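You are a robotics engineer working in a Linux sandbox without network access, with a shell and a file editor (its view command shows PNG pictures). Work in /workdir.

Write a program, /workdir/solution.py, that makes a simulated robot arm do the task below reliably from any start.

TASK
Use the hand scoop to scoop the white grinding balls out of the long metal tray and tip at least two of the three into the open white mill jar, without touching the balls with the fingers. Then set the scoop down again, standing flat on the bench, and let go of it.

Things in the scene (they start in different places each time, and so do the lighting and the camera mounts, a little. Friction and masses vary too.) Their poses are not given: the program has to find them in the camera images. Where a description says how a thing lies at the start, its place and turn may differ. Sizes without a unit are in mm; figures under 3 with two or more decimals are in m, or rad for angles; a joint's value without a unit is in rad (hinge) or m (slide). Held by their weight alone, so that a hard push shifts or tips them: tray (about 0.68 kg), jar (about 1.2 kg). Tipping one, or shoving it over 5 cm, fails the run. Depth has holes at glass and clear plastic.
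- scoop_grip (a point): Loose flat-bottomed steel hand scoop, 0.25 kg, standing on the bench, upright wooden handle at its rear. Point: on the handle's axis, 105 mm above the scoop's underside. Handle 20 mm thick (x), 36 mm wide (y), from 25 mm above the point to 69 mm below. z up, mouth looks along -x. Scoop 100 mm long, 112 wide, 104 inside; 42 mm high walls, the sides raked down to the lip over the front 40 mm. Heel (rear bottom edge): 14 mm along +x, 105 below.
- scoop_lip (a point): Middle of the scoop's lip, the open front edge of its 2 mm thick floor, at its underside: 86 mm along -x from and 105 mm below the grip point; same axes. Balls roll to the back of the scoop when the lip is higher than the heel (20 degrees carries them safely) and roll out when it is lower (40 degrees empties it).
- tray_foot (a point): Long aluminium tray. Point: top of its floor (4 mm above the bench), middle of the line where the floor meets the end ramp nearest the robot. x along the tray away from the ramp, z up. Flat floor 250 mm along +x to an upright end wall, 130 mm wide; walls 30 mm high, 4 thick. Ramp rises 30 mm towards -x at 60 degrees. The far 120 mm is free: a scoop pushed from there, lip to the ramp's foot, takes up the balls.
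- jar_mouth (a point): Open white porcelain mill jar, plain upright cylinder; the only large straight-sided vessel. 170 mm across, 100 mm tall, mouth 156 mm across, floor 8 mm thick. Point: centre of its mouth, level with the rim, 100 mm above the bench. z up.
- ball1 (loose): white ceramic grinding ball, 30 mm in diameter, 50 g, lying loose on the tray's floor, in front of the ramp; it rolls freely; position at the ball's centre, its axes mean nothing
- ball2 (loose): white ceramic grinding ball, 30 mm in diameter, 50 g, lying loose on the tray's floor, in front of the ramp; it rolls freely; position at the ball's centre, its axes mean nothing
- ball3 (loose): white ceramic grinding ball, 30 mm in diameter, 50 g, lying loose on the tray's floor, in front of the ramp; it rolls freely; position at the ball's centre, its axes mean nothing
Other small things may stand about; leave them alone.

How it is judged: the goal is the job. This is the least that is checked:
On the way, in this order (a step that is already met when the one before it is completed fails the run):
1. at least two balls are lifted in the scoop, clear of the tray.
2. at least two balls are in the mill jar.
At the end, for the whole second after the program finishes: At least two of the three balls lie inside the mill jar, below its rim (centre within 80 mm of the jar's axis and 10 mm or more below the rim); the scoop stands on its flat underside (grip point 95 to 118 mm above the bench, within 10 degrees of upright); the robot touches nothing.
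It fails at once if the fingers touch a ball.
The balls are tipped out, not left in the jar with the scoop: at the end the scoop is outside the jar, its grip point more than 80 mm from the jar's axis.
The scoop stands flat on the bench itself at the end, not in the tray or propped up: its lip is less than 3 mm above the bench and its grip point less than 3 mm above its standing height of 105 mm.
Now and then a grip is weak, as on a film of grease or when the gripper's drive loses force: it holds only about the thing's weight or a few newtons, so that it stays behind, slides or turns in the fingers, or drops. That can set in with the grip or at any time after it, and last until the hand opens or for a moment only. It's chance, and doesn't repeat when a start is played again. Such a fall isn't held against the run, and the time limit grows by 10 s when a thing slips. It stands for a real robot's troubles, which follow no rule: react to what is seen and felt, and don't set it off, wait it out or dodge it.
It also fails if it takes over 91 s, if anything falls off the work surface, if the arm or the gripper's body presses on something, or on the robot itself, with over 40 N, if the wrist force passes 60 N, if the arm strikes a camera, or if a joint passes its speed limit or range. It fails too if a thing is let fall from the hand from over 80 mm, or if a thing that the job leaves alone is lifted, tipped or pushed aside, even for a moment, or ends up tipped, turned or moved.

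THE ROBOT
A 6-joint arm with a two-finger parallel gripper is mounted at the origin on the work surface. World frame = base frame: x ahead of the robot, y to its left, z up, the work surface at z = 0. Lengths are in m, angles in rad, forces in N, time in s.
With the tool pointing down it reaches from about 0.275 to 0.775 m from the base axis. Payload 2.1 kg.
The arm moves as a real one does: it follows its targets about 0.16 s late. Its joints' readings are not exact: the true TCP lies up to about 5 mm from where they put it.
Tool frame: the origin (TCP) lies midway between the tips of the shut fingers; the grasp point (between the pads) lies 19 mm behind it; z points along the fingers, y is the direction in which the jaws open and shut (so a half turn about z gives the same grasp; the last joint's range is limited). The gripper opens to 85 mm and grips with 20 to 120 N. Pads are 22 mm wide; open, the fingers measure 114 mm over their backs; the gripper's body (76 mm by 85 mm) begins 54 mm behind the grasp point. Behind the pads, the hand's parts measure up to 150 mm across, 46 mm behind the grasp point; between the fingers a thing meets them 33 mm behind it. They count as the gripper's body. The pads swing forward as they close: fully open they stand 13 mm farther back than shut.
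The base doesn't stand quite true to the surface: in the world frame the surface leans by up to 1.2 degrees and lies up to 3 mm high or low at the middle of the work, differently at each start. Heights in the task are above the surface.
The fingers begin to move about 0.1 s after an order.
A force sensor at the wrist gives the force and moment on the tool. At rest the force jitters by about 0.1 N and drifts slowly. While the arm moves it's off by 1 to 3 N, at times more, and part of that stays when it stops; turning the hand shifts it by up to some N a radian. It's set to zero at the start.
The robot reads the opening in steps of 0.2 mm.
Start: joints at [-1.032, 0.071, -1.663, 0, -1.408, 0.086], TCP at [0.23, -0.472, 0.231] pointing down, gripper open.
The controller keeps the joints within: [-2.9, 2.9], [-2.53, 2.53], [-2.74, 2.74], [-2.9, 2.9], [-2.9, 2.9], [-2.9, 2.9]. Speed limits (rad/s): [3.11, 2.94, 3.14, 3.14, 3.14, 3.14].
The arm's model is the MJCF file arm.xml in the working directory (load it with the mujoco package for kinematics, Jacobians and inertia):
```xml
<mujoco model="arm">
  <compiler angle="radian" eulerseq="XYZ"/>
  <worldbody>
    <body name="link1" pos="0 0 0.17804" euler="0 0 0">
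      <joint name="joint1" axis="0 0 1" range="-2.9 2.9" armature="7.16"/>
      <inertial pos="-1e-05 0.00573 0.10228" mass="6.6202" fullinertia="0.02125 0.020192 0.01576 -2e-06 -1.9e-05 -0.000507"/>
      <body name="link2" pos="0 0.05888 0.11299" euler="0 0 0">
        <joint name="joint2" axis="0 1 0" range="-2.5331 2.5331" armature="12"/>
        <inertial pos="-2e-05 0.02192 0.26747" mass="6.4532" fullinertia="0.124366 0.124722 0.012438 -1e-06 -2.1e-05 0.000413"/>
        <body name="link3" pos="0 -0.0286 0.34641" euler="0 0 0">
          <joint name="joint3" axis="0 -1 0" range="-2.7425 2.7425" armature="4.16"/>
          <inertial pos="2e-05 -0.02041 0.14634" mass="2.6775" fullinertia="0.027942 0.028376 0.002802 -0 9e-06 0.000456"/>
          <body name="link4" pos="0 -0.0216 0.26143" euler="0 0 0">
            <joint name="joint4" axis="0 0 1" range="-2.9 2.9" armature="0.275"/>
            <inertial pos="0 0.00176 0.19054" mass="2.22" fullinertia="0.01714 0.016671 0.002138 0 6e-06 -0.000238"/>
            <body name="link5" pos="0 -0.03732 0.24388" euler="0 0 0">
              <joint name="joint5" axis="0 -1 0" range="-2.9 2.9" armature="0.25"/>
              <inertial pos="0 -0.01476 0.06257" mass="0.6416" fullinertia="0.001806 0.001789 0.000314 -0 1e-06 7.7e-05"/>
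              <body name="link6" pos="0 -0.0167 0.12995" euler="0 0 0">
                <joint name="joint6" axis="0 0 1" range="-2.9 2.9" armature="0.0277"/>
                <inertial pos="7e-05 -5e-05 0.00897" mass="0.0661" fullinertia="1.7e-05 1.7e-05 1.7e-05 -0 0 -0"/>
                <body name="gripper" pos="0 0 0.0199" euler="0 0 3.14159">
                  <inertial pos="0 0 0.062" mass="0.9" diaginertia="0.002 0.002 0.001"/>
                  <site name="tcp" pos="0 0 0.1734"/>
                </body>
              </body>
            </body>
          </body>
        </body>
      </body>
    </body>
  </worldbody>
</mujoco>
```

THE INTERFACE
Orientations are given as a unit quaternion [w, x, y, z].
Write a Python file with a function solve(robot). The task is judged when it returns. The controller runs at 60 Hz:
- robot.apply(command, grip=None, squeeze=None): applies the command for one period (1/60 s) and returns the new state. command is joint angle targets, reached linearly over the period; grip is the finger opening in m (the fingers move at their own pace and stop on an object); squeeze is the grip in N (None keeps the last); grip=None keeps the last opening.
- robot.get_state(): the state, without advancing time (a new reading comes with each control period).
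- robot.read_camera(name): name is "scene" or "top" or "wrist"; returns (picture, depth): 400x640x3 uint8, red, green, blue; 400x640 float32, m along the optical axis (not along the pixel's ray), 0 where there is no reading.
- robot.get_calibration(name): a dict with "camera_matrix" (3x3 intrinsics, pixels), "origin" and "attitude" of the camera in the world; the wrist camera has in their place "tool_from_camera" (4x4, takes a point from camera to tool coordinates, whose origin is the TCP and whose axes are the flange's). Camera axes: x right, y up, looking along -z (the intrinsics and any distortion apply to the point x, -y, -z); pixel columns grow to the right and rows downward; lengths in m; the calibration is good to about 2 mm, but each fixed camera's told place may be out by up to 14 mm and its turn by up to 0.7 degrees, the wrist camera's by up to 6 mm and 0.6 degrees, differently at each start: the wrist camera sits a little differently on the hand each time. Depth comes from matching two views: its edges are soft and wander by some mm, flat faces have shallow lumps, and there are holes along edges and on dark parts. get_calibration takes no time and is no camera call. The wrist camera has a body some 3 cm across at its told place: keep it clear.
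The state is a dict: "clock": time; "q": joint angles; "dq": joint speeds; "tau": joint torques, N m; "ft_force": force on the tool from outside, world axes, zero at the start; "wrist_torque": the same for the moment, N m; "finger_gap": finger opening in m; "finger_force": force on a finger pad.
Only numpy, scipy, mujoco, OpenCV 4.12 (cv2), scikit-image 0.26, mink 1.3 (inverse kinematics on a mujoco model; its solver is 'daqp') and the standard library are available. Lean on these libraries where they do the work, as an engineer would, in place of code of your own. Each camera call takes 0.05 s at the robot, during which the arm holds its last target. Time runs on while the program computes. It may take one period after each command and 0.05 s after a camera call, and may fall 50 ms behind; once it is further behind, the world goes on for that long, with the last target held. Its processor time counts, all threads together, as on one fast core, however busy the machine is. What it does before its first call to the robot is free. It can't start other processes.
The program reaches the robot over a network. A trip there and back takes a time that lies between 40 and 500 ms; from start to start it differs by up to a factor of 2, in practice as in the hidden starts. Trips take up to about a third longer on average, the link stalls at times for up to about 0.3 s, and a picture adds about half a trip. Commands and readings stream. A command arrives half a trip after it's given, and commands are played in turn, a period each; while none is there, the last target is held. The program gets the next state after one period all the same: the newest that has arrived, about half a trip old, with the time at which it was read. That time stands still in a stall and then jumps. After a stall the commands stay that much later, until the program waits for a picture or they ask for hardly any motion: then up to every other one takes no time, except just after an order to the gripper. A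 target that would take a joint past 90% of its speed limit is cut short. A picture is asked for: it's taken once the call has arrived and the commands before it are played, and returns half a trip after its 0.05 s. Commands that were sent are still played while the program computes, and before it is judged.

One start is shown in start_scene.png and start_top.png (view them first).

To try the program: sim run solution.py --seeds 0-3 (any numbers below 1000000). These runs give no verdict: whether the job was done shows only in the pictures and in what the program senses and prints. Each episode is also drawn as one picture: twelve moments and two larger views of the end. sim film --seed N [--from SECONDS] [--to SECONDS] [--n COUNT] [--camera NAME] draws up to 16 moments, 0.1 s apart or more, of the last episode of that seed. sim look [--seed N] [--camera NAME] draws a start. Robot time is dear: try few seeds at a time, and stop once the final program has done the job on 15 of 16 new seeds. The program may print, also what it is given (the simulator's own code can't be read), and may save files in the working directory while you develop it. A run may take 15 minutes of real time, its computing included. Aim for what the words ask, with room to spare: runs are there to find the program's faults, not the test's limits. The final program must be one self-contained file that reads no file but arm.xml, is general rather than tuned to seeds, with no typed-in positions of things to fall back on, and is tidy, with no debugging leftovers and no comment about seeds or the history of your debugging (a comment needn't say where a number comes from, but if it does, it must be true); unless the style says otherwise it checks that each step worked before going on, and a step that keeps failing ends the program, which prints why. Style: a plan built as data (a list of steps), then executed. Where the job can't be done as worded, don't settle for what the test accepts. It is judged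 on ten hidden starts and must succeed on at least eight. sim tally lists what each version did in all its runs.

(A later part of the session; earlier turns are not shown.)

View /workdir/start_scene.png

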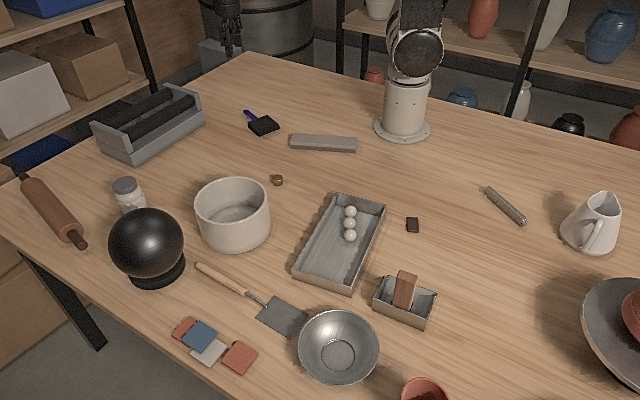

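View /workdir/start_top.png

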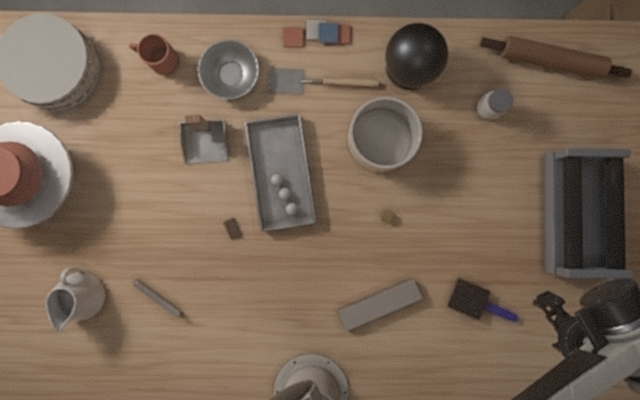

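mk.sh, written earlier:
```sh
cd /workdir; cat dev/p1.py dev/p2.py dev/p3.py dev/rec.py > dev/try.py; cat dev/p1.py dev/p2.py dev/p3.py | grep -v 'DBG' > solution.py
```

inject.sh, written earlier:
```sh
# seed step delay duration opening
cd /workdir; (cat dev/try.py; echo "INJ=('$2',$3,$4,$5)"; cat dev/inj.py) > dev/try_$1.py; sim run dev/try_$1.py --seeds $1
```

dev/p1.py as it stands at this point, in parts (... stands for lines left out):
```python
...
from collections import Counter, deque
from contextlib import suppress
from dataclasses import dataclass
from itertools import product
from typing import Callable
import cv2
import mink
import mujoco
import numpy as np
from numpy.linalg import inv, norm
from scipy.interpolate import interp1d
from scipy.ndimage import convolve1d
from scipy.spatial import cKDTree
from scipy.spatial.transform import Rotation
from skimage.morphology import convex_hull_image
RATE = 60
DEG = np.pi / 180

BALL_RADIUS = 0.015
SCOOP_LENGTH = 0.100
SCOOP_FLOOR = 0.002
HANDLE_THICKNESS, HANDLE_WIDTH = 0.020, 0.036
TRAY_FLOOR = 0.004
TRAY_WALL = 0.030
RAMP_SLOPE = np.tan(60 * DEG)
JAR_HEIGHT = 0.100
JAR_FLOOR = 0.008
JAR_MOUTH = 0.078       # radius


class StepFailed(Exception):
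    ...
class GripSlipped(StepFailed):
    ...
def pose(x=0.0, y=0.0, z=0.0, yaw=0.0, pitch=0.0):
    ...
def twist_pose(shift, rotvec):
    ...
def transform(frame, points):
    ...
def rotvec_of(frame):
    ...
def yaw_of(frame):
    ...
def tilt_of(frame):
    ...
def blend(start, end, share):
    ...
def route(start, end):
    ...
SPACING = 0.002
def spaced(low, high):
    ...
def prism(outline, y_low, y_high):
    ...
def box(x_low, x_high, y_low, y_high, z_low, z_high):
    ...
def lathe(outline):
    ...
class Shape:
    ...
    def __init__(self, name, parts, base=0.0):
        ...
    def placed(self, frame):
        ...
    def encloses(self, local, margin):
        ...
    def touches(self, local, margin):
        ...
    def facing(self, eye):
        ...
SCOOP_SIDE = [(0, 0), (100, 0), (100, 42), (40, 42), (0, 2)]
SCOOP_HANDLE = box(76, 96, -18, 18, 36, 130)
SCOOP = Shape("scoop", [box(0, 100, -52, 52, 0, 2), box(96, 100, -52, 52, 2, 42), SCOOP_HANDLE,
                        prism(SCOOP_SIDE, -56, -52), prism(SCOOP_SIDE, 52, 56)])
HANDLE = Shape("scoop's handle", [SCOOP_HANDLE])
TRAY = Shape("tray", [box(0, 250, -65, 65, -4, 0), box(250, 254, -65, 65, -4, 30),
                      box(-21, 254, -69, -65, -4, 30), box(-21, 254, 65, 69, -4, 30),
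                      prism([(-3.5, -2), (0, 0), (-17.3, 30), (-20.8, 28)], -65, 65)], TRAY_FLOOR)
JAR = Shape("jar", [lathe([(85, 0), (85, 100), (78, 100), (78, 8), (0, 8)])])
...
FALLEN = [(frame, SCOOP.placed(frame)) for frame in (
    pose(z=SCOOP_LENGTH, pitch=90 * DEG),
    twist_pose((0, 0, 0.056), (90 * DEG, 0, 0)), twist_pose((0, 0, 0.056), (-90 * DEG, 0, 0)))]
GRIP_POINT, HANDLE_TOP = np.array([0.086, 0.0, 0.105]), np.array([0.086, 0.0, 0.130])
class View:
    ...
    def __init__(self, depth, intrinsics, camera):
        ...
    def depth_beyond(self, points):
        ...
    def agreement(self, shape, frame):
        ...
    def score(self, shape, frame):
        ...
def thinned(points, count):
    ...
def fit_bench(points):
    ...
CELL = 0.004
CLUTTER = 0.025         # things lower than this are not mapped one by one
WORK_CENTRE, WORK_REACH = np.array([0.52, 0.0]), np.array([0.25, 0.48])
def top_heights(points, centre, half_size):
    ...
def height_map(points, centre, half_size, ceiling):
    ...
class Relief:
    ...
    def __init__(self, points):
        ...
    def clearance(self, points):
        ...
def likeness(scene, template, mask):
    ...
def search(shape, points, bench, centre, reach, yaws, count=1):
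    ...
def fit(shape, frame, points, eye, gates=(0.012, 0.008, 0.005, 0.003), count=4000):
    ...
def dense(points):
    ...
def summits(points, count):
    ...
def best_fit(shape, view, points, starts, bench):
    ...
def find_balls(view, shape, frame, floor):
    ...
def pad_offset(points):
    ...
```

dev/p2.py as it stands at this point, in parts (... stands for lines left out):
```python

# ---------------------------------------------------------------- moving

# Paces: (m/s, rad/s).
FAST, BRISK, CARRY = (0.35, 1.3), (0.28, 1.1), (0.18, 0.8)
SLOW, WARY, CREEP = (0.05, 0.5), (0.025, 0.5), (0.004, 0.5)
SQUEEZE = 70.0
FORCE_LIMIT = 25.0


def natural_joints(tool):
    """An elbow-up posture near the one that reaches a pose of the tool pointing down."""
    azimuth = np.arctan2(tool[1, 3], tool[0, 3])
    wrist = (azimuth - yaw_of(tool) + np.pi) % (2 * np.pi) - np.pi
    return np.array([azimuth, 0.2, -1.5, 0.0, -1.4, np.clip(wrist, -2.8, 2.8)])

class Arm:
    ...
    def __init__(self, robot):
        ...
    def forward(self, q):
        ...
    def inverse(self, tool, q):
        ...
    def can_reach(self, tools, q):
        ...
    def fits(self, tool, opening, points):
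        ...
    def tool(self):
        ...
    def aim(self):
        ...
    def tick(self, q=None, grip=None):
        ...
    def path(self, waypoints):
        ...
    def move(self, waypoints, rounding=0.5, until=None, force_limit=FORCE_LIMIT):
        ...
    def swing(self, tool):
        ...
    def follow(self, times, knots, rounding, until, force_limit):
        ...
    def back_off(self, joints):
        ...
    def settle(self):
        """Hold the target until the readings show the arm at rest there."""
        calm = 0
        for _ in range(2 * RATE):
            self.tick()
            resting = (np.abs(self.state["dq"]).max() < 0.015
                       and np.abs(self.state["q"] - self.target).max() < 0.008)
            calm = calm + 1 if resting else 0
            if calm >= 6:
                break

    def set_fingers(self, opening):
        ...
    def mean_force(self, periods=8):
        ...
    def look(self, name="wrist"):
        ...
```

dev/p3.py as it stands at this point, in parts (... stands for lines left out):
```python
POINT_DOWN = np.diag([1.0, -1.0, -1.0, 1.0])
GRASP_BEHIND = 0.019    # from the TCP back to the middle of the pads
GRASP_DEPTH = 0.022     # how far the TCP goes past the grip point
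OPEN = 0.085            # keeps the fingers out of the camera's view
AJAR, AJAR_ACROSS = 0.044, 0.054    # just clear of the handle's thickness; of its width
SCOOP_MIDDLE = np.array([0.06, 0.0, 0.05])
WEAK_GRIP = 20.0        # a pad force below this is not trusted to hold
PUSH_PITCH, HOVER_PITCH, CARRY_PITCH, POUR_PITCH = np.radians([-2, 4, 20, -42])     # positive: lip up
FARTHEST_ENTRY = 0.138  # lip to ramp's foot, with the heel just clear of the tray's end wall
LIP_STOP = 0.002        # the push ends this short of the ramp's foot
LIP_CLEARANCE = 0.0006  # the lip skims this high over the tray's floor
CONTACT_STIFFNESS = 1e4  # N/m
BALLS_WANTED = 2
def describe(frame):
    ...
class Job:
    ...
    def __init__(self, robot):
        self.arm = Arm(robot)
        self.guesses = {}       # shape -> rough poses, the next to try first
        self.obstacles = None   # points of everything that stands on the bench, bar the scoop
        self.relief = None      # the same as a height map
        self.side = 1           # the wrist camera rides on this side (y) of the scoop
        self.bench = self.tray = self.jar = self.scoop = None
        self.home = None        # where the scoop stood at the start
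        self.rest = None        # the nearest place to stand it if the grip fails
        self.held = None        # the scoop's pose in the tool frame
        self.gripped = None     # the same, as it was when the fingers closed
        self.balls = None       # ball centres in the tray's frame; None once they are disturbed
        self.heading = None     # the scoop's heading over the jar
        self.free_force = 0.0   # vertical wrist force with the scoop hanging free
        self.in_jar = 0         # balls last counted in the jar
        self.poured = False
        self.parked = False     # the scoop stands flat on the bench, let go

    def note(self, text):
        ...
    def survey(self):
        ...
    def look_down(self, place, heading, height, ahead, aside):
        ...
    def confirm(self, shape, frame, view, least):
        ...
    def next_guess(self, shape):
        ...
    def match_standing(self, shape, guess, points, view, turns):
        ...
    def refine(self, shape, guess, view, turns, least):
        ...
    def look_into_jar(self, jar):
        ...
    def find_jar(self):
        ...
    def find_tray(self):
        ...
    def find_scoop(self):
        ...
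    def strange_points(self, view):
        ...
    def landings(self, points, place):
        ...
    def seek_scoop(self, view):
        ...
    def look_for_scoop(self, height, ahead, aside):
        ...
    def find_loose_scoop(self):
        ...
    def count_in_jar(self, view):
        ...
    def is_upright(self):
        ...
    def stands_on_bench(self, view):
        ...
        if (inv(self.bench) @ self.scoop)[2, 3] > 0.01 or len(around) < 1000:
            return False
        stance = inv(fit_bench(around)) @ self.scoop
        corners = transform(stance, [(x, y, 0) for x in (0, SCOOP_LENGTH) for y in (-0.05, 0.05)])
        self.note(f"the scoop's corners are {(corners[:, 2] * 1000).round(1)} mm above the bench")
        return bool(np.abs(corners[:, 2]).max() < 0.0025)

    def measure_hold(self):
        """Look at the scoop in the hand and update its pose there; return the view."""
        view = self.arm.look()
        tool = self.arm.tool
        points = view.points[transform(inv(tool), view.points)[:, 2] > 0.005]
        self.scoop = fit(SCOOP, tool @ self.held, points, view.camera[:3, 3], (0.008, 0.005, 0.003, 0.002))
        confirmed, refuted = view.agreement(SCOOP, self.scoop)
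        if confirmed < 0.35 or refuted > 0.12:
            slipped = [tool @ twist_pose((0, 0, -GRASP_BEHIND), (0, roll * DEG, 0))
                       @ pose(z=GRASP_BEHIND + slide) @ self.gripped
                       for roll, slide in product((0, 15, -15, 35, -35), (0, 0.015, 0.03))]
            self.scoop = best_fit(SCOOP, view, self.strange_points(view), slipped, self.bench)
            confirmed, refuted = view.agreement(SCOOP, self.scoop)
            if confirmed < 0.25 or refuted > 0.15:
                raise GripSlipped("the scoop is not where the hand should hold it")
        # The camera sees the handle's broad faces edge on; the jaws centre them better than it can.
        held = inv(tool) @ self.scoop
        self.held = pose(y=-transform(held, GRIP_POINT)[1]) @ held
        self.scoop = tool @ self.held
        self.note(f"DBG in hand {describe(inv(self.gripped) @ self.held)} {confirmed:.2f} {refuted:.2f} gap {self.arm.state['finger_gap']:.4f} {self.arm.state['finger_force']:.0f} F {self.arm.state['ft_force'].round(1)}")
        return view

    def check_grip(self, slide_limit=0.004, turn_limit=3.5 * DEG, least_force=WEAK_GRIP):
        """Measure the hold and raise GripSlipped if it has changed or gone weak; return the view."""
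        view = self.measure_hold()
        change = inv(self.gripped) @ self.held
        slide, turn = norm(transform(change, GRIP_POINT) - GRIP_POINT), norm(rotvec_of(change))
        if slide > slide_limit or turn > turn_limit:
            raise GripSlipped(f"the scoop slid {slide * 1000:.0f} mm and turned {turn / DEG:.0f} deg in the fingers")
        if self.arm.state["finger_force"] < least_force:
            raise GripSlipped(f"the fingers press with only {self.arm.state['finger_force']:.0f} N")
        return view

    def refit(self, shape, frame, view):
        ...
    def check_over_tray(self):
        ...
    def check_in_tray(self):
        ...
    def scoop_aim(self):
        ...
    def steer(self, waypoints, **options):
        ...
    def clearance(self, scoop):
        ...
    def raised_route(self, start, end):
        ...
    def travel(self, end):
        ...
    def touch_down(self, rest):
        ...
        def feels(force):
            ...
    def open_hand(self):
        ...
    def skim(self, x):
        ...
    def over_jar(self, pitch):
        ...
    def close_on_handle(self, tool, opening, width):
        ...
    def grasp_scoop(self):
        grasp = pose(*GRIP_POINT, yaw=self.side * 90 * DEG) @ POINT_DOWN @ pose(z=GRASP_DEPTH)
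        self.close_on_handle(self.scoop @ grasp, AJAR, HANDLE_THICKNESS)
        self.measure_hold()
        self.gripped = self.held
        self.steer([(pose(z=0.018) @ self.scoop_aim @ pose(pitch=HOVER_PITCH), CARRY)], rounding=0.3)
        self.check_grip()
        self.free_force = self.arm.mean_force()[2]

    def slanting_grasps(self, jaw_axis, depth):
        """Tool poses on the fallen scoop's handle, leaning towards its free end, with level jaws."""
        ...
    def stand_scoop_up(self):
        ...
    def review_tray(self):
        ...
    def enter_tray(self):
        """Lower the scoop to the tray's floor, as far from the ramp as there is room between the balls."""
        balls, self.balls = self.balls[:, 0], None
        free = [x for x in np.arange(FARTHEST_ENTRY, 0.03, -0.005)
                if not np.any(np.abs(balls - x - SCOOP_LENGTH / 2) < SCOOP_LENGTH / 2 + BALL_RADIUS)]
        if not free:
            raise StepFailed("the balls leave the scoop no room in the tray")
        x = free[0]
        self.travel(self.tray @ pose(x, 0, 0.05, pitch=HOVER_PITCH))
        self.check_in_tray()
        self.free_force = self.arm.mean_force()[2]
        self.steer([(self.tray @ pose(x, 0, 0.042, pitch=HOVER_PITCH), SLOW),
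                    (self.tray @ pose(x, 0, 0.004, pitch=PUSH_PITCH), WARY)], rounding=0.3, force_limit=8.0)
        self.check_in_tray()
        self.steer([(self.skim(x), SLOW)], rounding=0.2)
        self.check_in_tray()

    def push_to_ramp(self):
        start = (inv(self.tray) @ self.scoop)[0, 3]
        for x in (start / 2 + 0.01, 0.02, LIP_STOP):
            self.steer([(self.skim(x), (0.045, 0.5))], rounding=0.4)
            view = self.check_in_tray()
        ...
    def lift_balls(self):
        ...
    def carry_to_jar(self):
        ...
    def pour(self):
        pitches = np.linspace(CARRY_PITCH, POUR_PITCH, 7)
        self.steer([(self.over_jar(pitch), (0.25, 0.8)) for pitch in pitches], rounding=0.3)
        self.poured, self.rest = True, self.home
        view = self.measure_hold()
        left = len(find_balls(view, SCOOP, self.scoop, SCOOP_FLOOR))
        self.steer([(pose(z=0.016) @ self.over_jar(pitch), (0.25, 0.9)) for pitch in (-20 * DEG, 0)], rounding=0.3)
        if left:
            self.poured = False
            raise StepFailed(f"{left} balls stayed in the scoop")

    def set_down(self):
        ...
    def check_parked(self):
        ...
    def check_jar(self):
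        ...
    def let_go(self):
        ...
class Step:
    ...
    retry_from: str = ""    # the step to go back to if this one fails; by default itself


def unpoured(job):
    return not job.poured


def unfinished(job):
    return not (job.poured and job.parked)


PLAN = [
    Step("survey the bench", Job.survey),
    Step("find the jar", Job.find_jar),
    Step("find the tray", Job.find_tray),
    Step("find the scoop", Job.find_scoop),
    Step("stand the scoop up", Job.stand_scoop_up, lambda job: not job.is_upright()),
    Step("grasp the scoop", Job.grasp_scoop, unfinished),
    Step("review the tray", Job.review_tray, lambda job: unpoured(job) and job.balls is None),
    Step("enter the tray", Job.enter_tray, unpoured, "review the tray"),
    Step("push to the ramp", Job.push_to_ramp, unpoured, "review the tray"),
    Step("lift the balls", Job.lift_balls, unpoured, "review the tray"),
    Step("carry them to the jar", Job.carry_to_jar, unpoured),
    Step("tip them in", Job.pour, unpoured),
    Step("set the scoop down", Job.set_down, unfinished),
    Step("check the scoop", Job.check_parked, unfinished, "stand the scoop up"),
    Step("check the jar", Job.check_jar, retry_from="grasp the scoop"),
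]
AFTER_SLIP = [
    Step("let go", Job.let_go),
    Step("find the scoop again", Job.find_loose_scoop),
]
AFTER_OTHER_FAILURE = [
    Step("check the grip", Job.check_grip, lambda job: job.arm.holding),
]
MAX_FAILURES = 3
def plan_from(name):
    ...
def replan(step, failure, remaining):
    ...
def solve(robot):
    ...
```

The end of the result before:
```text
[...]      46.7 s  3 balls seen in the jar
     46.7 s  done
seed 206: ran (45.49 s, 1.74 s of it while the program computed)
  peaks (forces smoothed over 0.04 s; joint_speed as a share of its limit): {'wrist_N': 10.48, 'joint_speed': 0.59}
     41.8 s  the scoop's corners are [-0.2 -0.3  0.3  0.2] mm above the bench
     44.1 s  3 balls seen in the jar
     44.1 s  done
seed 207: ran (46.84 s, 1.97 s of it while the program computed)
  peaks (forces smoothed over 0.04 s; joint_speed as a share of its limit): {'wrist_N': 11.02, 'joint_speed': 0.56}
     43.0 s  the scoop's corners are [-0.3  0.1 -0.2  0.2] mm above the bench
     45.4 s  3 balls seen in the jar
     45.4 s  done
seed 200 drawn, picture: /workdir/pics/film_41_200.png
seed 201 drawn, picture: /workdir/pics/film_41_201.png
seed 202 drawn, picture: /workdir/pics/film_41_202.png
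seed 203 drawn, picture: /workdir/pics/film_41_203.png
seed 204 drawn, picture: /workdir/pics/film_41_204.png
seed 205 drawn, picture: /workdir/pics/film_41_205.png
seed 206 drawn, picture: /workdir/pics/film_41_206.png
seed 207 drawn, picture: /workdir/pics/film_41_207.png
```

```bash
cd /workdir && sed -n '/^seed 201: ran/,/^seed 202/p' /tmp/r2
```

```text
seed 201: ran (79.6 s, 2.78 s of it while the program computed)
  peaks (forces smoothed over 0.04 s; joint_speed as a share of its limit): {'wrist_N': 9.91, 'joint_speed': 0.31}
  printed:
      0.0 s  survey the bench
      0.4 s  find the jar
      3.6 s  jar at (519.7, 268.7, 0.3) mm, heading -0.1, tilt 1.4 deg; 83% confirmed, 1% refuted
      3.6 s  find the tray
      5.3 s  tray at (427.5, 58.2, 0.0) mm, heading 3.0, tilt 1.2 deg; 83% confirmed, 1% refuted
      5.3 s  3 balls in the tray
      5.3 s  find the scoop
      7.3 s  scoop at (557.4, -182.2, -4.9) mm, heading -7.9, tilt 1.1 deg; 63% confirmed, 3% refuted
      7.3 s  grasp the scoop
     11.2 s  enter the tray
     17.0 s  push to the ramp
     23.0 s  3 balls on the scoop, [6. 6. 6.] mm behind its lip
     23.0 s  lift the balls
     26.8 s  'lift the balls' failed: the scoop slid 4 mm and turned 1 deg in the fingers
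     26.8 s  let go
     32.4 s  find the scoop again
     33.8 s  scoop at (429.7, 58.8, 1.3) mm, heading 2.9, tilt 1.2 deg; 56% confirmed, 3% refuted
     33.8 s  the scoop's corners are [3.9 3.9 3.1 3.1] mm above the bench
     33.8 s  grasp the scoop
     38.0 s  review the tray
     40.1 s  balls seen in the tray at [] mm from the ramp
     40.1 s  enter the tray
     47.2 s  push to the ramp
     53.6 s  3 balls on the scoop, [6. 6. 6.] mm behind its lip
     53.6 s  lift the balls
     57.6 s  the scoop is 0.3 N heavier; 1 balls show beside the handle
     57.6 s  carry them to the jar
     62.1 s  tip them in
     66.3 s  set the scoop down
     74.5 s  check the scoop
     76.0 s  scoop at (559.0, -182.5, -4.7) mm, heading -8.5, tilt 1.1 deg; 56% confirmed, 4% refuted
     76.0 s  the scoop's corners are [ 0.1 -0.1  0.  -0.1] mm above the bench
     76.0 s  check the jar
     78.2 s  3 balls seen in the jar
     78.2 s  done
seed 202: ran (43.99 s, 1.64 s of it while the program computed)
```

```bash
cd /workdir && python - <<'E'
import pickle,numpy as np
cal,pics,log=pickle.load(open('dev/run002.pkl','rb'))
for c,s in log[::7]:
    if 18.2<s['clock']<20.6: print(round(s['clock'],2),((s['q']-c)*1e3).round(1),(s['dq']*1e3).round())
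E
```

```text
18.26 [-1.4 30.2 35.   0.1 -5.2 -1. ] [   6. -124. -146.   -1.   20.   27.]
18.38 [-0.8 17.6 20.5  0.1 -3.  -0.5] [   5. -113. -132.    1.   23.   23.]
18.48 [-0.3  6.8  8.3  0.1 -1.4 -0.2] [  5. -79. -86.  -1.  14.  50.]
18.6 [-0.   1.2  2.1  0.1 -0.4 -0.1] [  1. -21. -25.   2.   4.   1.]
18.73 [-0.   0.5  0.6  0.1 -0.   0. ] [ 2. -2. -5. -1.  2. 43.]
18.84 [-0.   0.5  0.3  0.1  0.   0.2] [ 2. -0. -3.  2.  1.  6.]
18.96 [-0.   0.5  0.2  0.1  0.   0.1] [  3.   2.  -2.   3.  -1. -51.]
18.97 [-0.   0.5  0.2  0.1  0.   0.1] [ -3.  -1.  -1.  -0.   2. -38.]
19.19 [-0.   0.1  0.   0.1  0.   0.1] [ 3. -2.  1. -1. -2. 40.]
19.3 [0.  0.1 0.  0.1 0.  0.1] [  1.   2.   2.  -2.  -1. -13.]
19.43 [-0.   0.   0.   0.1  0.   0.1] [  1.  -1.  -1.  -1.  -0. -26.]
19.54 [-0.   0.   0.   0.1  0.   0.1] [ 1.  1.  1.  4. -0. 52.]
19.66 [-0.   0.   0.   0.1  0.   0.1] [-0. -0. -2. -1.  1.  3.]
19.77 [-0.   0.   0.   0.1  0.   0. ] [  2.  -2.   0.  -1.  -0. -48.]
19.89 [ 0.   0.   0.   0.1  0.  -0. ] [-0. -0.  2. -0. -1. 30.]
20.01 [-0.   0.   0.   0.1  0.   0. ] [-2. -1.  0. -0.  1. 36.]
20.12 [-0.   0.   0.   0.1  0.   0. ] [  2.  -0.  -1.  -1.  -0. -47.]
20.24 [-0.   0.  -0.   0.1  0.  -0.1] [  0.  -0.   0.   1.  -1. -24.]
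20.36 [ 0.1  0.  -0.   0.1  0.  -0. ] [ 2.  2. -1.  1. -1. 54.]
```

```bash
cd /workdir && python - <<'E'
def rep(a,b):
    global s
    assert s.count(a)==1,(s.count(a),a); s=s.replace(a,b)
s=open('dev/p1.py').read()
rep("TRAY_WALL = 0.030\n","")
open('dev/p1.py','w').write(s)
s=open('dev/p2.py').read()
rep('''resting = (np.abs(self.state["dq"]).max() < 0.015''','''resting = (np.all(np.abs(self.state["dq"]) < REST_SPEEDS)''')
rep("FORCE_LIMIT = 25.0\n","FORCE_LIMIT = 25.0\nREST_SPEEDS = np.array([0.015] * 5 + [0.08])    # the last joint's speed chatters at rest\n")
open('dev/p2.py','w').write(s)
s=open('dev/p3.py').read()
rep("        self.poured = False\n        self.parked","        self.seated = False     # the scoop is held on the tray's floor, ready to be pushed\n        self.poured = False\n        self.parked")
rep("""        self.gripped = self.held
        self.steer([(pose(z=0.018) @ self.scoop_aim @ pose(pitch=HOVER_PITCH), CARRY)], rounding=0.3)
        self.check_grip()
        self.free_force = self.arm.mean_force()[2]
""","""        self.gripped = self.held
        self.seated = not self.poured and self.stands_square_in_tray()
        if not self.seated:
            self.steer([(pose(z=0.018) @ self.scoop_aim @ pose(pitch=HOVER_PITCH), CARRY)], rounding=0.3)
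            self.check_grip()
            self.free_force = self.arm.mean_force()[2]
""")
rep("""        self.measure_hold()
        self.gripped = self.held
        self.seated = not self.poured and self.stands_square_in_tray()
""","""        view = self.measure_hold()
        self.gripped = self.held
        self.seated = not self.poured and self.stands_square_in_tray(view)
""")
rep("    def measure_hold(self):",'''    def stands_square_in_tray(self, view):
        if not TRAY.encloses(transform(inv(self.tray) @ self.scoop, [(0, 0, 0)]), 0.0)[0]:
            return False
        self.tray = self.refit(TRAY, self.tray, view)
        stance = inv(self.tray) @ self.scoop
        x, y, z = stance[:3, 3]
        return x > -0.003 and abs(y) < 0.006 and abs(z) < 0.002 and norm(rotvec_of(stance)) < 3 * DEG

    def measure_hold(self):''')
rep("""        self.check_in_tray()
        self.steer([(self.skim(x), SLOW)], rounding=0.2)
        self.check_in_tray()

    def push_to_ramp(self):
        start = (inv(self.tray) @ self.scoop)[0, 3]
        for x in (start / 2 + 0.01, 0.02, LIP_STOP):
            self.steer([(self.skim(x), (0.045, 0.5))], rounding=0.4)
""","""        self.check_in_tray()
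        self.seated = True

    def push_to_ramp(self):
        \"\"\"Skim the lip along the floor to the ramp's foot, correcting its course at a few stops.\"\"\"
        self.seated = False
        start = max((inv(self.tray) @ self.scoop)[0, 3], LIP_STOP)
        for x in [start] + [stop for stop in (0.075, 0.02) if stop < start - 0.01] + [LIP_STOP]:
            self.steer([(self.skim(x), (0.045, 0.5))], rounding=0.4)
""")
rep("""def unfinished(job):""","""def unseated(job):
    return not job.poured and not job.seated


def unfinished(job):""")
rep("lambda job: unpoured(job) and job.balls is None","lambda job: unseated(job) and job.balls is None")
rep("Job.enter_tray, unpoured","Job.enter_tray, unseated")
open('dev/p3.py','w').write(s)
E
sh dev/mk.sh; (sh dev/inject.sh 14 "lift the balls" 1.3 0.25 0.024 > /tmp/o1 & sleep 5; sh dev/inject.sh 15 "grasp the scoop" 2.9 1.0 0.024 > /tmp/o2; wait);  for i in 1 2; do sed -n '1,2p;/INJECT/,$p' /tmp/o$i; done
```

```text
seed 14: ran (65.52 s, 3.0 s of it while the program computed)
  peaks (forces smoothed over 0.04 s; joint_speed as a share of its limit): {'wrist_N': 15.16, 'joint_speed': 0.5}
    INJECT
     23.4 s  'lift the balls' failed: the scoop slid 16 mm and turned 1 deg in the fingers
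     23.4 s  let go
     26.1 s  find the scoop again
     28.1 s  scoop at (446.7, -15.4, 37.3) mm, heading -1.6, tilt 17.4 deg; 64% confirmed, 4% refuted
     28.1 s  grasp the scoop
     32.0 s  review the tray
     33.3 s  balls seen in the tray at [] mm from the ramp
     33.3 s  enter the tray
     37.6 s  push to the ramp
     44.3 s  3 balls on the scoop, [6. 6. 6.] mm behind its lip
     44.3 s  lift the balls
     46.7 s  the scoop is 0.4 N heavier; 1 balls show beside the handle
     46.7 s  carry them to the jar
     49.5 s  tip them in
     53.5 s  set the scoop down
     60.8 s  check the scoop
     62.2 s  scoop at (546.7, -198.3, 4.7) mm, heading 1.6, tilt 0.8 deg; 63% confirmed, 4% refuted
     62.2 s  the scoop's corners are [-0.1 -0.4  0.2 -0.1] mm above the bench
     62.2 s  check the jar
     64.0 s  3 balls seen in the jar
     64.0 s  done
    dev/run017.pkl
seed 14 drawn, picture: /workdir/pics/film_42_14.png
1 run
seed 15: ran (53.39 s, 2.23 s of it while the program computed)
  peaks (forces smoothed over 0.04 s; joint_speed as a share of its limit): {'wrist_N': 10.78, 'joint_speed': 0.42}
    INJECT
     10.9 s  'grasp the scoop' failed: the scoop slid 11 mm and turned 2 deg in the fingers
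     10.9 s  let go
     14.2 s  find the scoop again
     15.6 s  scoop at (494.4, -258.5, -2.5) mm, heading 11.2, tilt 0.6 deg; 60% confirmed, 3% refuted
     15.6 s  the scoop's corners are [ 0.1 -0.4  0.6  0.1] mm above the bench
     15.6 s  grasp the scoop
     19.6 s  enter the tray
     24.3 s  push to the ramp
     31.3 s  3 balls on the scoop, [6. 6. 6.] mm behind its lip
     31.3 s  lift the balls
     33.6 s  the scoop is 1.3 N heavier; 1 balls show beside the handle
     33.6 s  carry them to the jar
     36.6 s  tip them in
     40.8 s  set the scoop down
     48.5 s  check the scoop
     49.8 s  scoop at (495.5, -259.7, -2.4) mm, heading 10.6, tilt 0.6 deg; 59% confirmed, 2% refuted
     49.8 s  the scoop's corners are [ 0.1 -0.4  0.5  0.1] mm above the bench
     49.8 s  check the jar
     51.9 s  3 balls seen in the jar
     51.9 s  done
    dev/run016.pkl
seed 15 drawn, picture: /workdir/pics/film_43_15.png
1 run
```

```bash
cd /workdir && (cat dev/try.py; cat <<'E'
_l=Job.lift_balls; _c=[0]
def _f(self):
    _l(self); _c[0]+=1
    if _c[0]==1: raise GripSlipped('FORCED')
PLAN[:]=[Step(s.name,_f,s.needed,s.retry_from) if s.action is _l else s for s in PLAN]
E
) > dev/seat.py; sim run dev/seat.py --seeds 16 | grep -v "in hand" | sed -n '1,2p;/FORCED/,$p' | cut -c1-110
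```

```text
seed 16: ran (57.84 s, 2.33 s of it while the program computed)
  peaks (forces smoothed over 0.04 s; joint_speed as a share of its limit): {'wrist_N': 10.59, 'joint_speed': 
     24.3 s  'lift the balls' failed: FORCED
     24.3 s  let go
     29.0 s  find the scoop again
     30.4 s  scoop at (534.2, 67.3, 11.0) mm, heading 14.9, tilt 0.3 deg; 61% confirmed, 3% refuted
     30.4 s  the scoop's corners are [3.7 4.3 3.4 4. ] mm above the bench
     30.4 s  grasp the scoop
     33.1 s  push to the ramp
     34.2 s  DBG lip in tray (1.9, 0.3, 0.8) mm, heading -0.0, tilt 1.9 deg; tray (533.1, 66.7, 10.7) mm, head
     35.2 s  DBG lip in tray (2.2, -0.3, 1.1) mm, heading 0.2, tilt 2.1 deg; tray (533.0, 66.7, 10.6) mm, head
     35.2 s  3 balls on the scoop, [6. 6. 6.] mm behind its lip
     35.2 s  lift the balls
     37.5 s  the scoop is 1.5 N heavier; 1 balls show beside the handle
     37.5 s  carry them to the jar
     37.5 s  DBG turn 15
     40.5 s  tip them in
     44.6 s  set the scoop down
     52.6 s  check the scoop
     54.1 s  scoop at (443.4, 305.5, 5.2) mm, heading 16.2, tilt 0.2 deg; 67% confirmed, 2% refuted
     54.1 s  the scoop's corners are [-0.2  0.2 -0.   0.4] mm above the bench
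     54.1 s  check the jar
     56.3 s  3 balls seen in the jar
     56.3 s  done
    dev/run018.pkl
seed 16 drawn, picture: /workdir/pics/film_44_16.png
1 run
```

```bash
cd /workdir && md5sum solution.py && sim run solution.py --seeds 300-307 > /tmp/r3; grep -E "^seed.*ran|peaks|fail|Giving|while standing|in the jar|done|Error|Trace" /tmp/r3
```

```text
401cce0170109bb05eabd24c62213e02  solution.py
seed 300: ran (44.33 s, 1.77 s of it while the program computed)
  peaks (forces smoothed over 0.04 s; joint_speed as a share of its limit): {'wrist_N': 8.38, 'joint_speed': 0.44}
     42.9 s  3 balls seen in the jar
     42.9 s  done
seed 301: ran (46.94 s, 1.7 s of it while the program computed)
  peaks (forces smoothed over 0.04 s; joint_speed as a share of its limit): {'wrist_N': 8.79, 'joint_speed': 0.44}
     45.5 s  3 balls seen in the jar
     45.5 s  done
seed 302: ran (46.36 s, 1.74 s of it while the program computed)
  peaks (forces smoothed over 0.04 s; joint_speed as a share of its limit): {'wrist_N': 7.09, 'joint_speed': 0.31}
     44.9 s  3 balls seen in the jar
     44.9 s  done
seed 303: ran (50.08 s, 1.72 s of it while the program computed)
  peaks (forces smoothed over 0.04 s; joint_speed as a share of its limit): {'wrist_N': 13.29, 'joint_speed': 0.53}
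     12.4 s  'enter the tray' failed: the scoop slid 9 mm and turned 3 deg in the fingers
     48.6 s  3 balls seen in the jar
     48.6 s  done
seed 304: ran (45.8 s, 2.04 s of it while the program computed)
  peaks (forces smoothed over 0.04 s; joint_speed as a share of its limit): {'wrist_N': 5.68, 'joint_speed': 0.31}
     44.4 s  3 balls seen in the jar
     44.4 s  done
seed 305: ran (45.95 s, 1.77 s of it while the program computed)
  peaks (forces smoothed over 0.04 s; joint_speed as a share of its limit): {'wrist_N': 11.06, 'joint_speed': 0.32}
     44.5 s  3 balls seen in the jar
     44.5 s  done
seed 306: ran (42.37 s, 1.79 s of it while the program computed)
  peaks (forces smoothed over 0.04 s; joint_speed as a share of its limit): {'wrist_N': 9.29, 'joint_speed': 0.44}
     41.0 s  3 balls seen in the jar
     41.0 s  done
seed 307: ran (45.41 s, 1.69 s of it while the program computed)
  peaks (forces smoothed over 0.04 s; joint_speed as a share of its limit): {'wrist_N': 10.43, 'joint_speed': 0.59}
     44.0 s  3 balls seen in the jar
     44.0 s  done
```

```bash
cd /workdir && sim run solution.py --seeds 308-315 > /tmp/r4; grep -E "^seed.*ran|peaks|fail|Giving|while standing|in the jar|done|Error|Trace" /tmp/r4; cat /tmp/r3 /tmp/r4 | grep corners | cut -c1-70; python - <<'E'
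import glob,cv2,numpy as np
R=[]
for s in range(300,316):
    a=cv2.imread(glob.glob(f'pics/film_*_{s}.png')[0]); R.append(np.vstack([np.hstack([a[:225,:300],a[450:675,900:]])[30:], np.hstack([cv2.resize(a[675:,:600],(300,225)),cv2.resize(a[675:,600:],(300,225))])]))
cv2.imwrite('pics/a.png',np.vstack([np.hstack(R[i:i+3]) for i in (0,3,6)]))
R+= [R[0]*0]*2
cv2.imwrite('pics/b.png',np.vstack([np.hstack(R[i:i+3]) for i in (9,12,15)]))
E
sim tally solution.py | tail -8; md5sum solution.py
```

View /workdir/pics/a.png

View /workdir/pics/b.png

```text
seed 308: ran (55.15 s, 1.83 s of it while the program computed)
  peaks (forces smoothed over 0.04 s; joint_speed as a share of its limit): {'wrist_N': 8.6, 'joint_speed': 0.47}
     10.7 s  'grasp the scoop' failed: the scoop slid 5 mm and turned 1 deg in the fingers
     53.7 s  3 balls seen in the jar
     53.7 s  done
seed 309: ran (45.01 s, 1.84 s of it while the program computed)
  peaks (forces smoothed over 0.04 s; joint_speed as a share of its limit): {'wrist_N': 8.67, 'joint_speed': 0.47}
     43.6 s  3 balls seen in the jar
     43.6 s  done
seed 310: ran (46.4 s, 1.88 s of it while the program computed)
  peaks (forces smoothed over 0.04 s; joint_speed as a share of its limit): {'wrist_N': 10.89, 'joint_speed': 0.5}
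     45.0 s  3 balls seen in the jar
     45.0 s  done
seed 311: ran (46.88 s, 1.72 s of it while the program computed)
  peaks (forces smoothed over 0.04 s; joint_speed as a share of its limit): {'wrist_N': 7.72, 'joint_speed': 0.42}
     45.5 s  3 balls seen in the jar
     45.5 s  done
seed 312: ran (45.28 s, 1.82 s of it while the program computed)
  peaks (forces smoothed over 0.04 s; joint_speed as a share of its limit): {'wrist_N': 8.0, 'joint_speed': 0.3}
     43.9 s  3 balls seen in the jar
     43.9 s  done
seed 313: ran (45.02 s, 1.75 s of it while the program computed)
  peaks (forces smoothed over 0.04 s; joint_speed as a share of its limit): {'wrist_N': 7.02, 'joint_speed': 0.47}
     43.6 s  3 balls seen in the jar
     43.6 s  done
seed 314: ran (43.71 s, 1.83 s of it while the program computed)
  peaks (forces smoothed over 0.04 s; joint_speed as a share of its limit): {'wrist_N': 10.66, 'joint_speed': 0.59}
     42.3 s  3 balls seen in the jar
     42.3 s  done
seed 315: ran (44.19 s, 1.8 s of it while the program computed)
  peaks (forces smoothed over 0.04 s; joint_speed as a share of its limit): {'wrist_N': 9.57, 'joint_speed': 0.49}
     42.8 s  3 balls seen in the jar
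     42.8 s  done
     40.8 s  the scoop's corners are [ 0.1 -0.3  0.2 -0.2] mm above th
     43.0 s  the scoop's corners are [ 0.1 -0.2  0.2 -0.1] mm above th
     42.5 s  the scoop's corners are [ 0.  -0.3  0.3 -0.1] mm above th
     18.0 s  the scoop's corners are [3.3 3.2 4.1 4. ] mm above the be
     46.6 s  the scoop's corners are [-0.2 -0.2  0.1  0.2] mm above th
     42.0 s  the scoop's corners are [-0.  -0.2  0.2 -0. ] mm above th
     42.4 s  the scoop's corners are [-0.2 -0.2  0.3  0.3] mm above th
     39.1 s  the scoop's corners are [-0.3 -0.2  0.2  0.2] mm above th
     41.3 s  the scoop's corners are [-0.2  0.1 -0.1  0.2] mm above th
     16.6 s  the scoop's corners are [-0.2 -0.2  0.2  0.2] mm above th
     51.4 s  the scoop's corners are [-0.1  0.   0.   0.2] mm above th
     41.3 s  the scoop's corners are [-0.1  0.2 -0.1  0.1] mm above th
     42.7 s  the scoop's corners are [-0.2 -0.1  0.2  0.2] mm above th
     42.9 s  the scoop's corners are [-0.3 -0.   0.1  0.3] mm above th
     41.5 s  the scoop's corners are [ 0.1 -0.   0.1 -0. ] mm above th
     41.2 s  the scoop's corners are [-0.1 -0.1  0.4  0.4] mm above th
     40.0 s  the scoop's corners are [-0.2 -0.2  0.3  0.3] mm above th
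     40.7 s  the scoop's corners are [-0.3 -0.4  0.3  0.3] mm above th
version 14, dev/steep.py: 1 runs, on seeds 13; peak wrist force 56 N, highest fall 0 mm, largest shift of a thing to be left alone 0 mm
version 15, dev/try_11.py: 1 runs, on seeds 11; peak wrist force 12 N, highest fall 55 mm, largest shift of a thing to be left alone 4 mm
version 16, solution.py: 8 runs, on seeds 100-107; peak wrist force 12 N, highest fall 66 mm, largest shift of a thing to be left alone 0 mm
version 17, solution.py: 8 runs, on seeds 200-207; peak wrist force 11 N, highest fall 52 mm, largest shift of a thing to be left alone 0 mm
version 18, dev/try_15.py: 1 runs, on seeds 15; peak wrist force 11 N, highest fall 60 mm, largest shift of a thing to be left alone 0 mm
version 19, dev/try_14.py: 1 runs, on seeds 14; peak wrist force 15 N, highest fall 55 mm, largest shift of a thing to be left alone 0 mm
version 20, dev/seat.py: 1 runs, on seeds 16; peak wrist force 11 N, highest fall 52 mm, largest shift of a thing to be left alone 0 mm
version 21, solution.py as it stands: 16 runs, on seeds 300-315; peak wrist force 13 N, highest fall 61 mm, largest shift of a thing to be left alone 0 mm
401cce0170109bb05eabd24c62213e02  solution.py
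```

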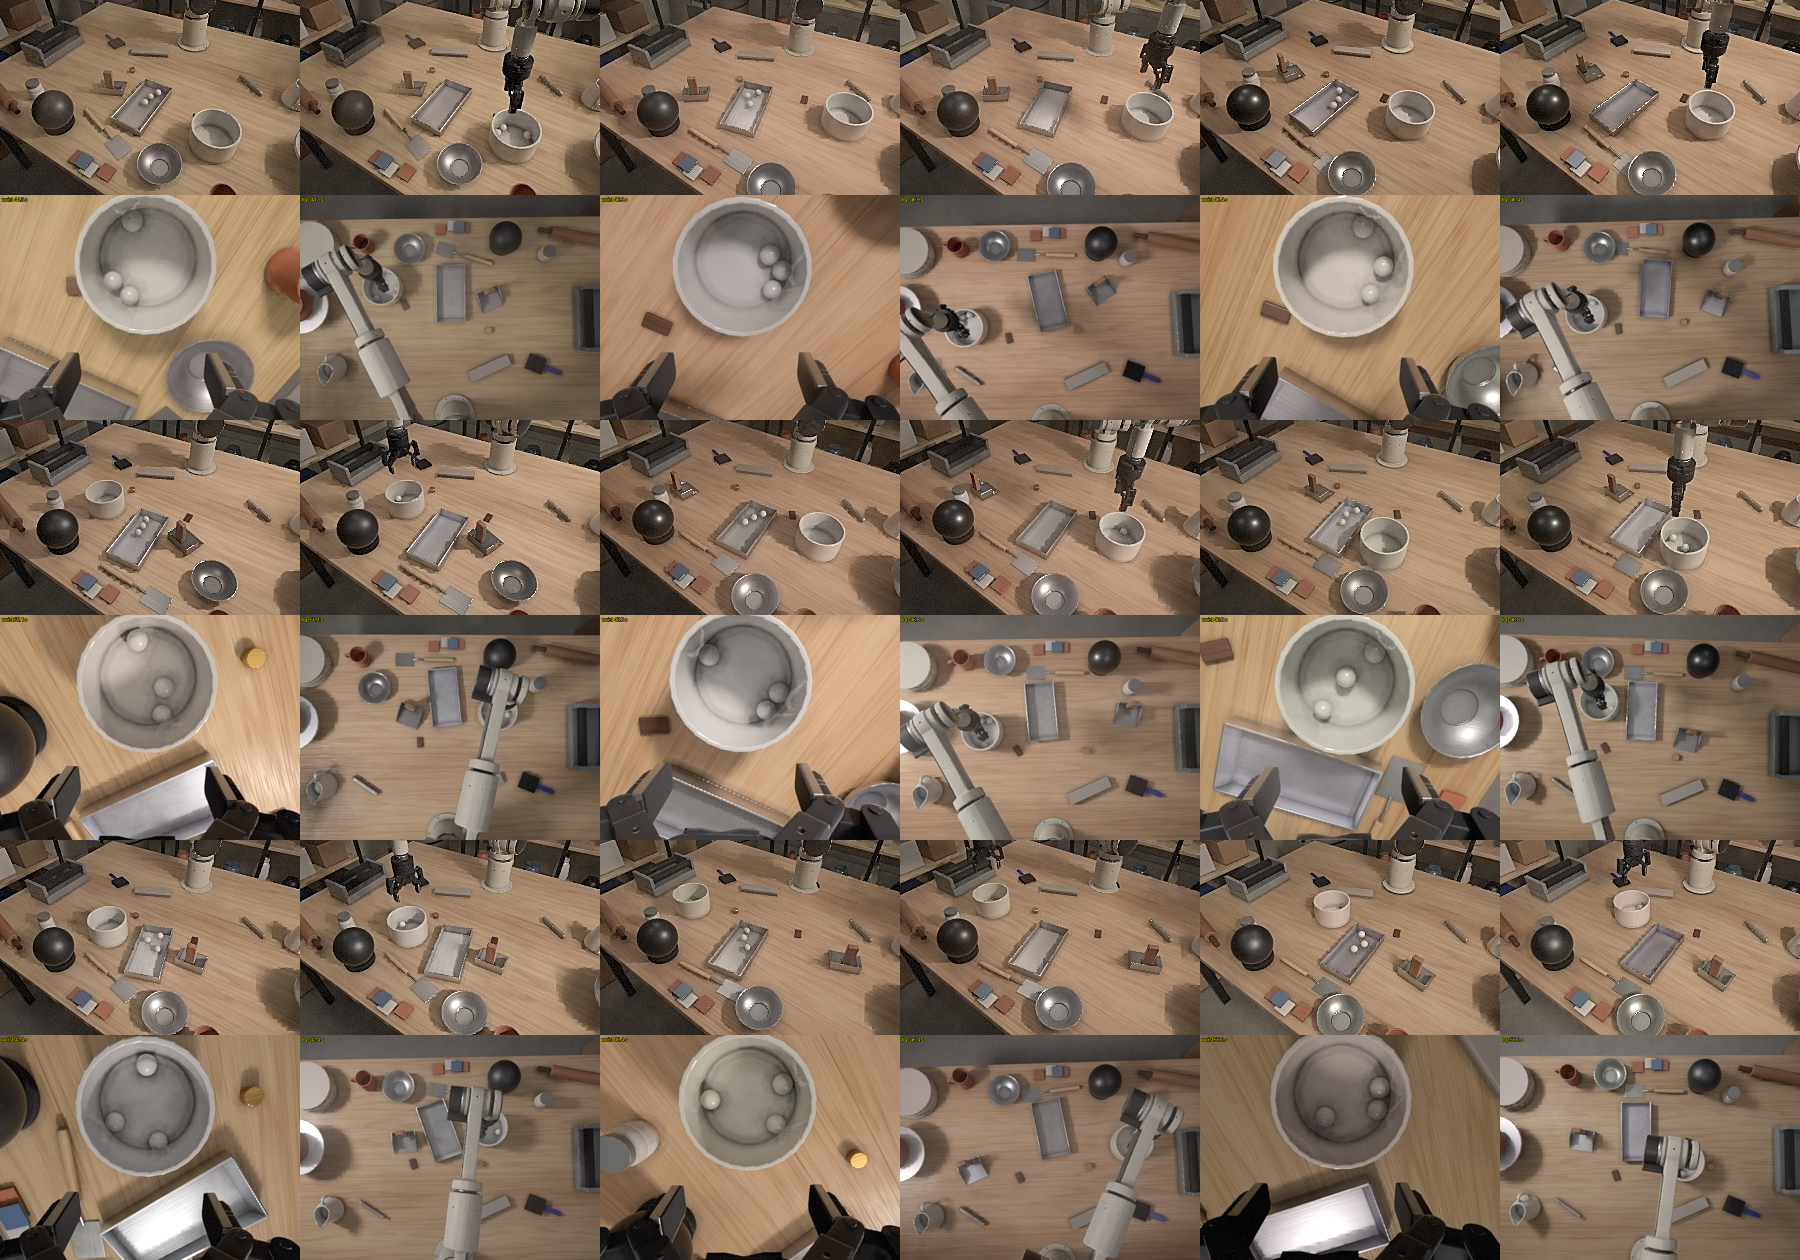

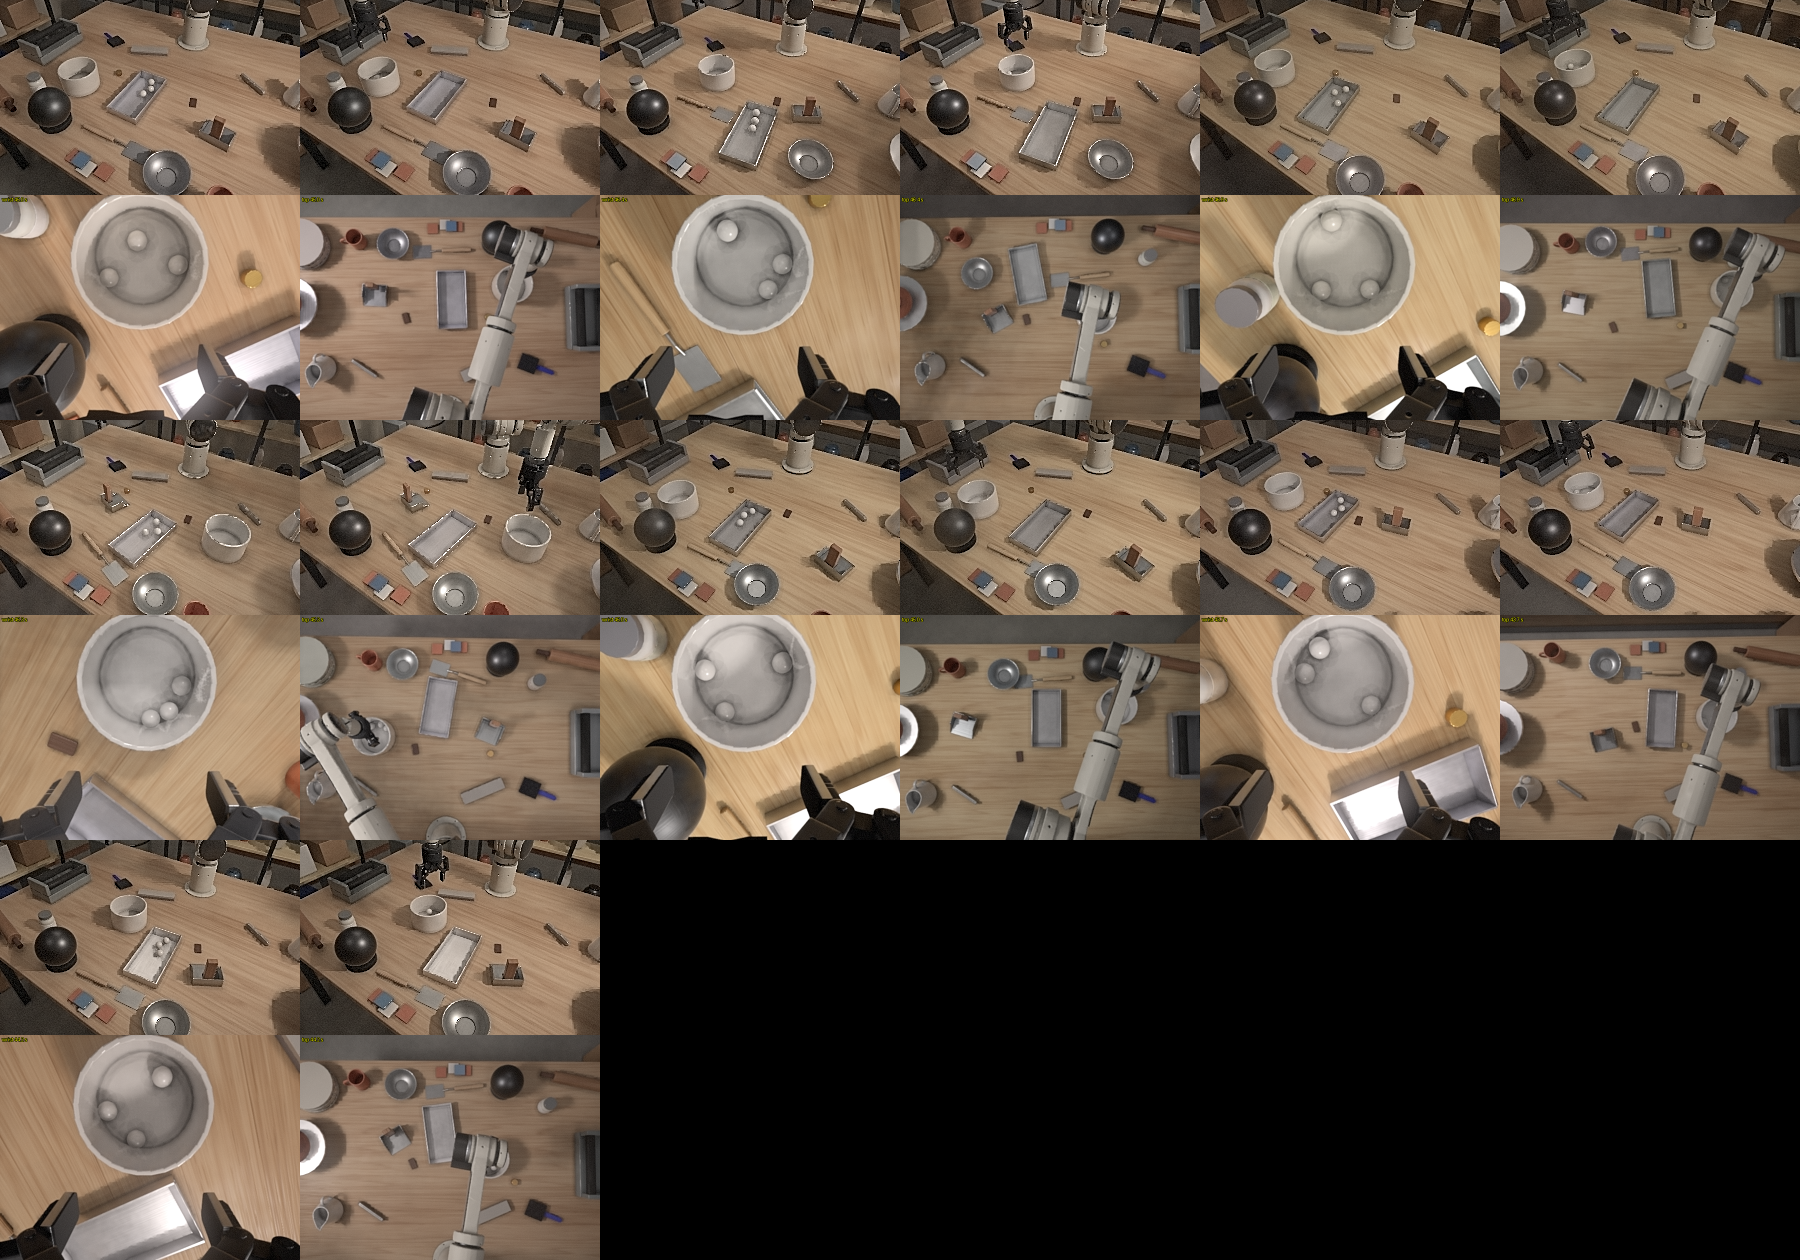

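```bash
cd /workdir && sim tally | cut -c1-175; wc -l solution.py
```

```text
versions 1-9: 19 runs
version 10, dev/try_10.py: 1 runs, on seeds 10; peak wrist force 8 N, highest fall 47 mm, largest shift of a thing to be left alone 0 mm
version 11, dev/try_9.py: 1 runs, on seeds 9; peak wrist force 9 N, highest fall 46 mm, largest shift of a thing to be left alone 1 mm
version 12, dev/try_11.py: 1 runs, on seeds 11; peak wrist force 6 N, highest fall 59 mm, largest shift of a thing to be left alone 1 mm
version 13, dev/try_12.py: 1 runs, on seeds 12; peak wrist force 7 N, highest fall 38 mm, largest shift of a thing to be left alone 1 mm
version 14, dev/steep.py: 1 runs, on seeds 13; peak wrist force 56 N, highest fall 0 mm, largest shift of a thing to be left alone 0 mm
version 15, dev/try_11.py: 1 runs, on seeds 11; peak wrist force 12 N, highest fall 55 mm, largest shift of a thing to be left alone 4 mm
version 16, solution.py: 8 runs, on seeds 100-107; peak wrist force 12 N, highest fall 66 mm, largest shift of a thing to be left alone 0 mm
version 17, solution.py: 8 runs, on seeds 200-207; peak wrist force 11 N, highest fall 52 mm, largest shift of a thing to be left alone 0 mm
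version 18, dev/try_15.py: 1 runs, on seeds 15; peak wrist force 11 N, highest fall 60 mm, largest shift of a thing to be left alone 0 mm
version 19, dev/try_14.py: 1 runs, on seeds 14; peak wrist force 15 N, highest fall 55 mm, largest shift of a thing to be left alone 0 mm
version 20, dev/seat.py: 1 runs, on seeds 16; peak wrist force 11 N, highest fall 52 mm, largest shift of a thing to be left alone 0 mm
version 21, solution.py as it stands: 16 runs, on seeds 300-315; peak wrist force 13 N, highest fall 61 mm, largest shift of a thing to be left alone 0 mm
1152 solution.py
```

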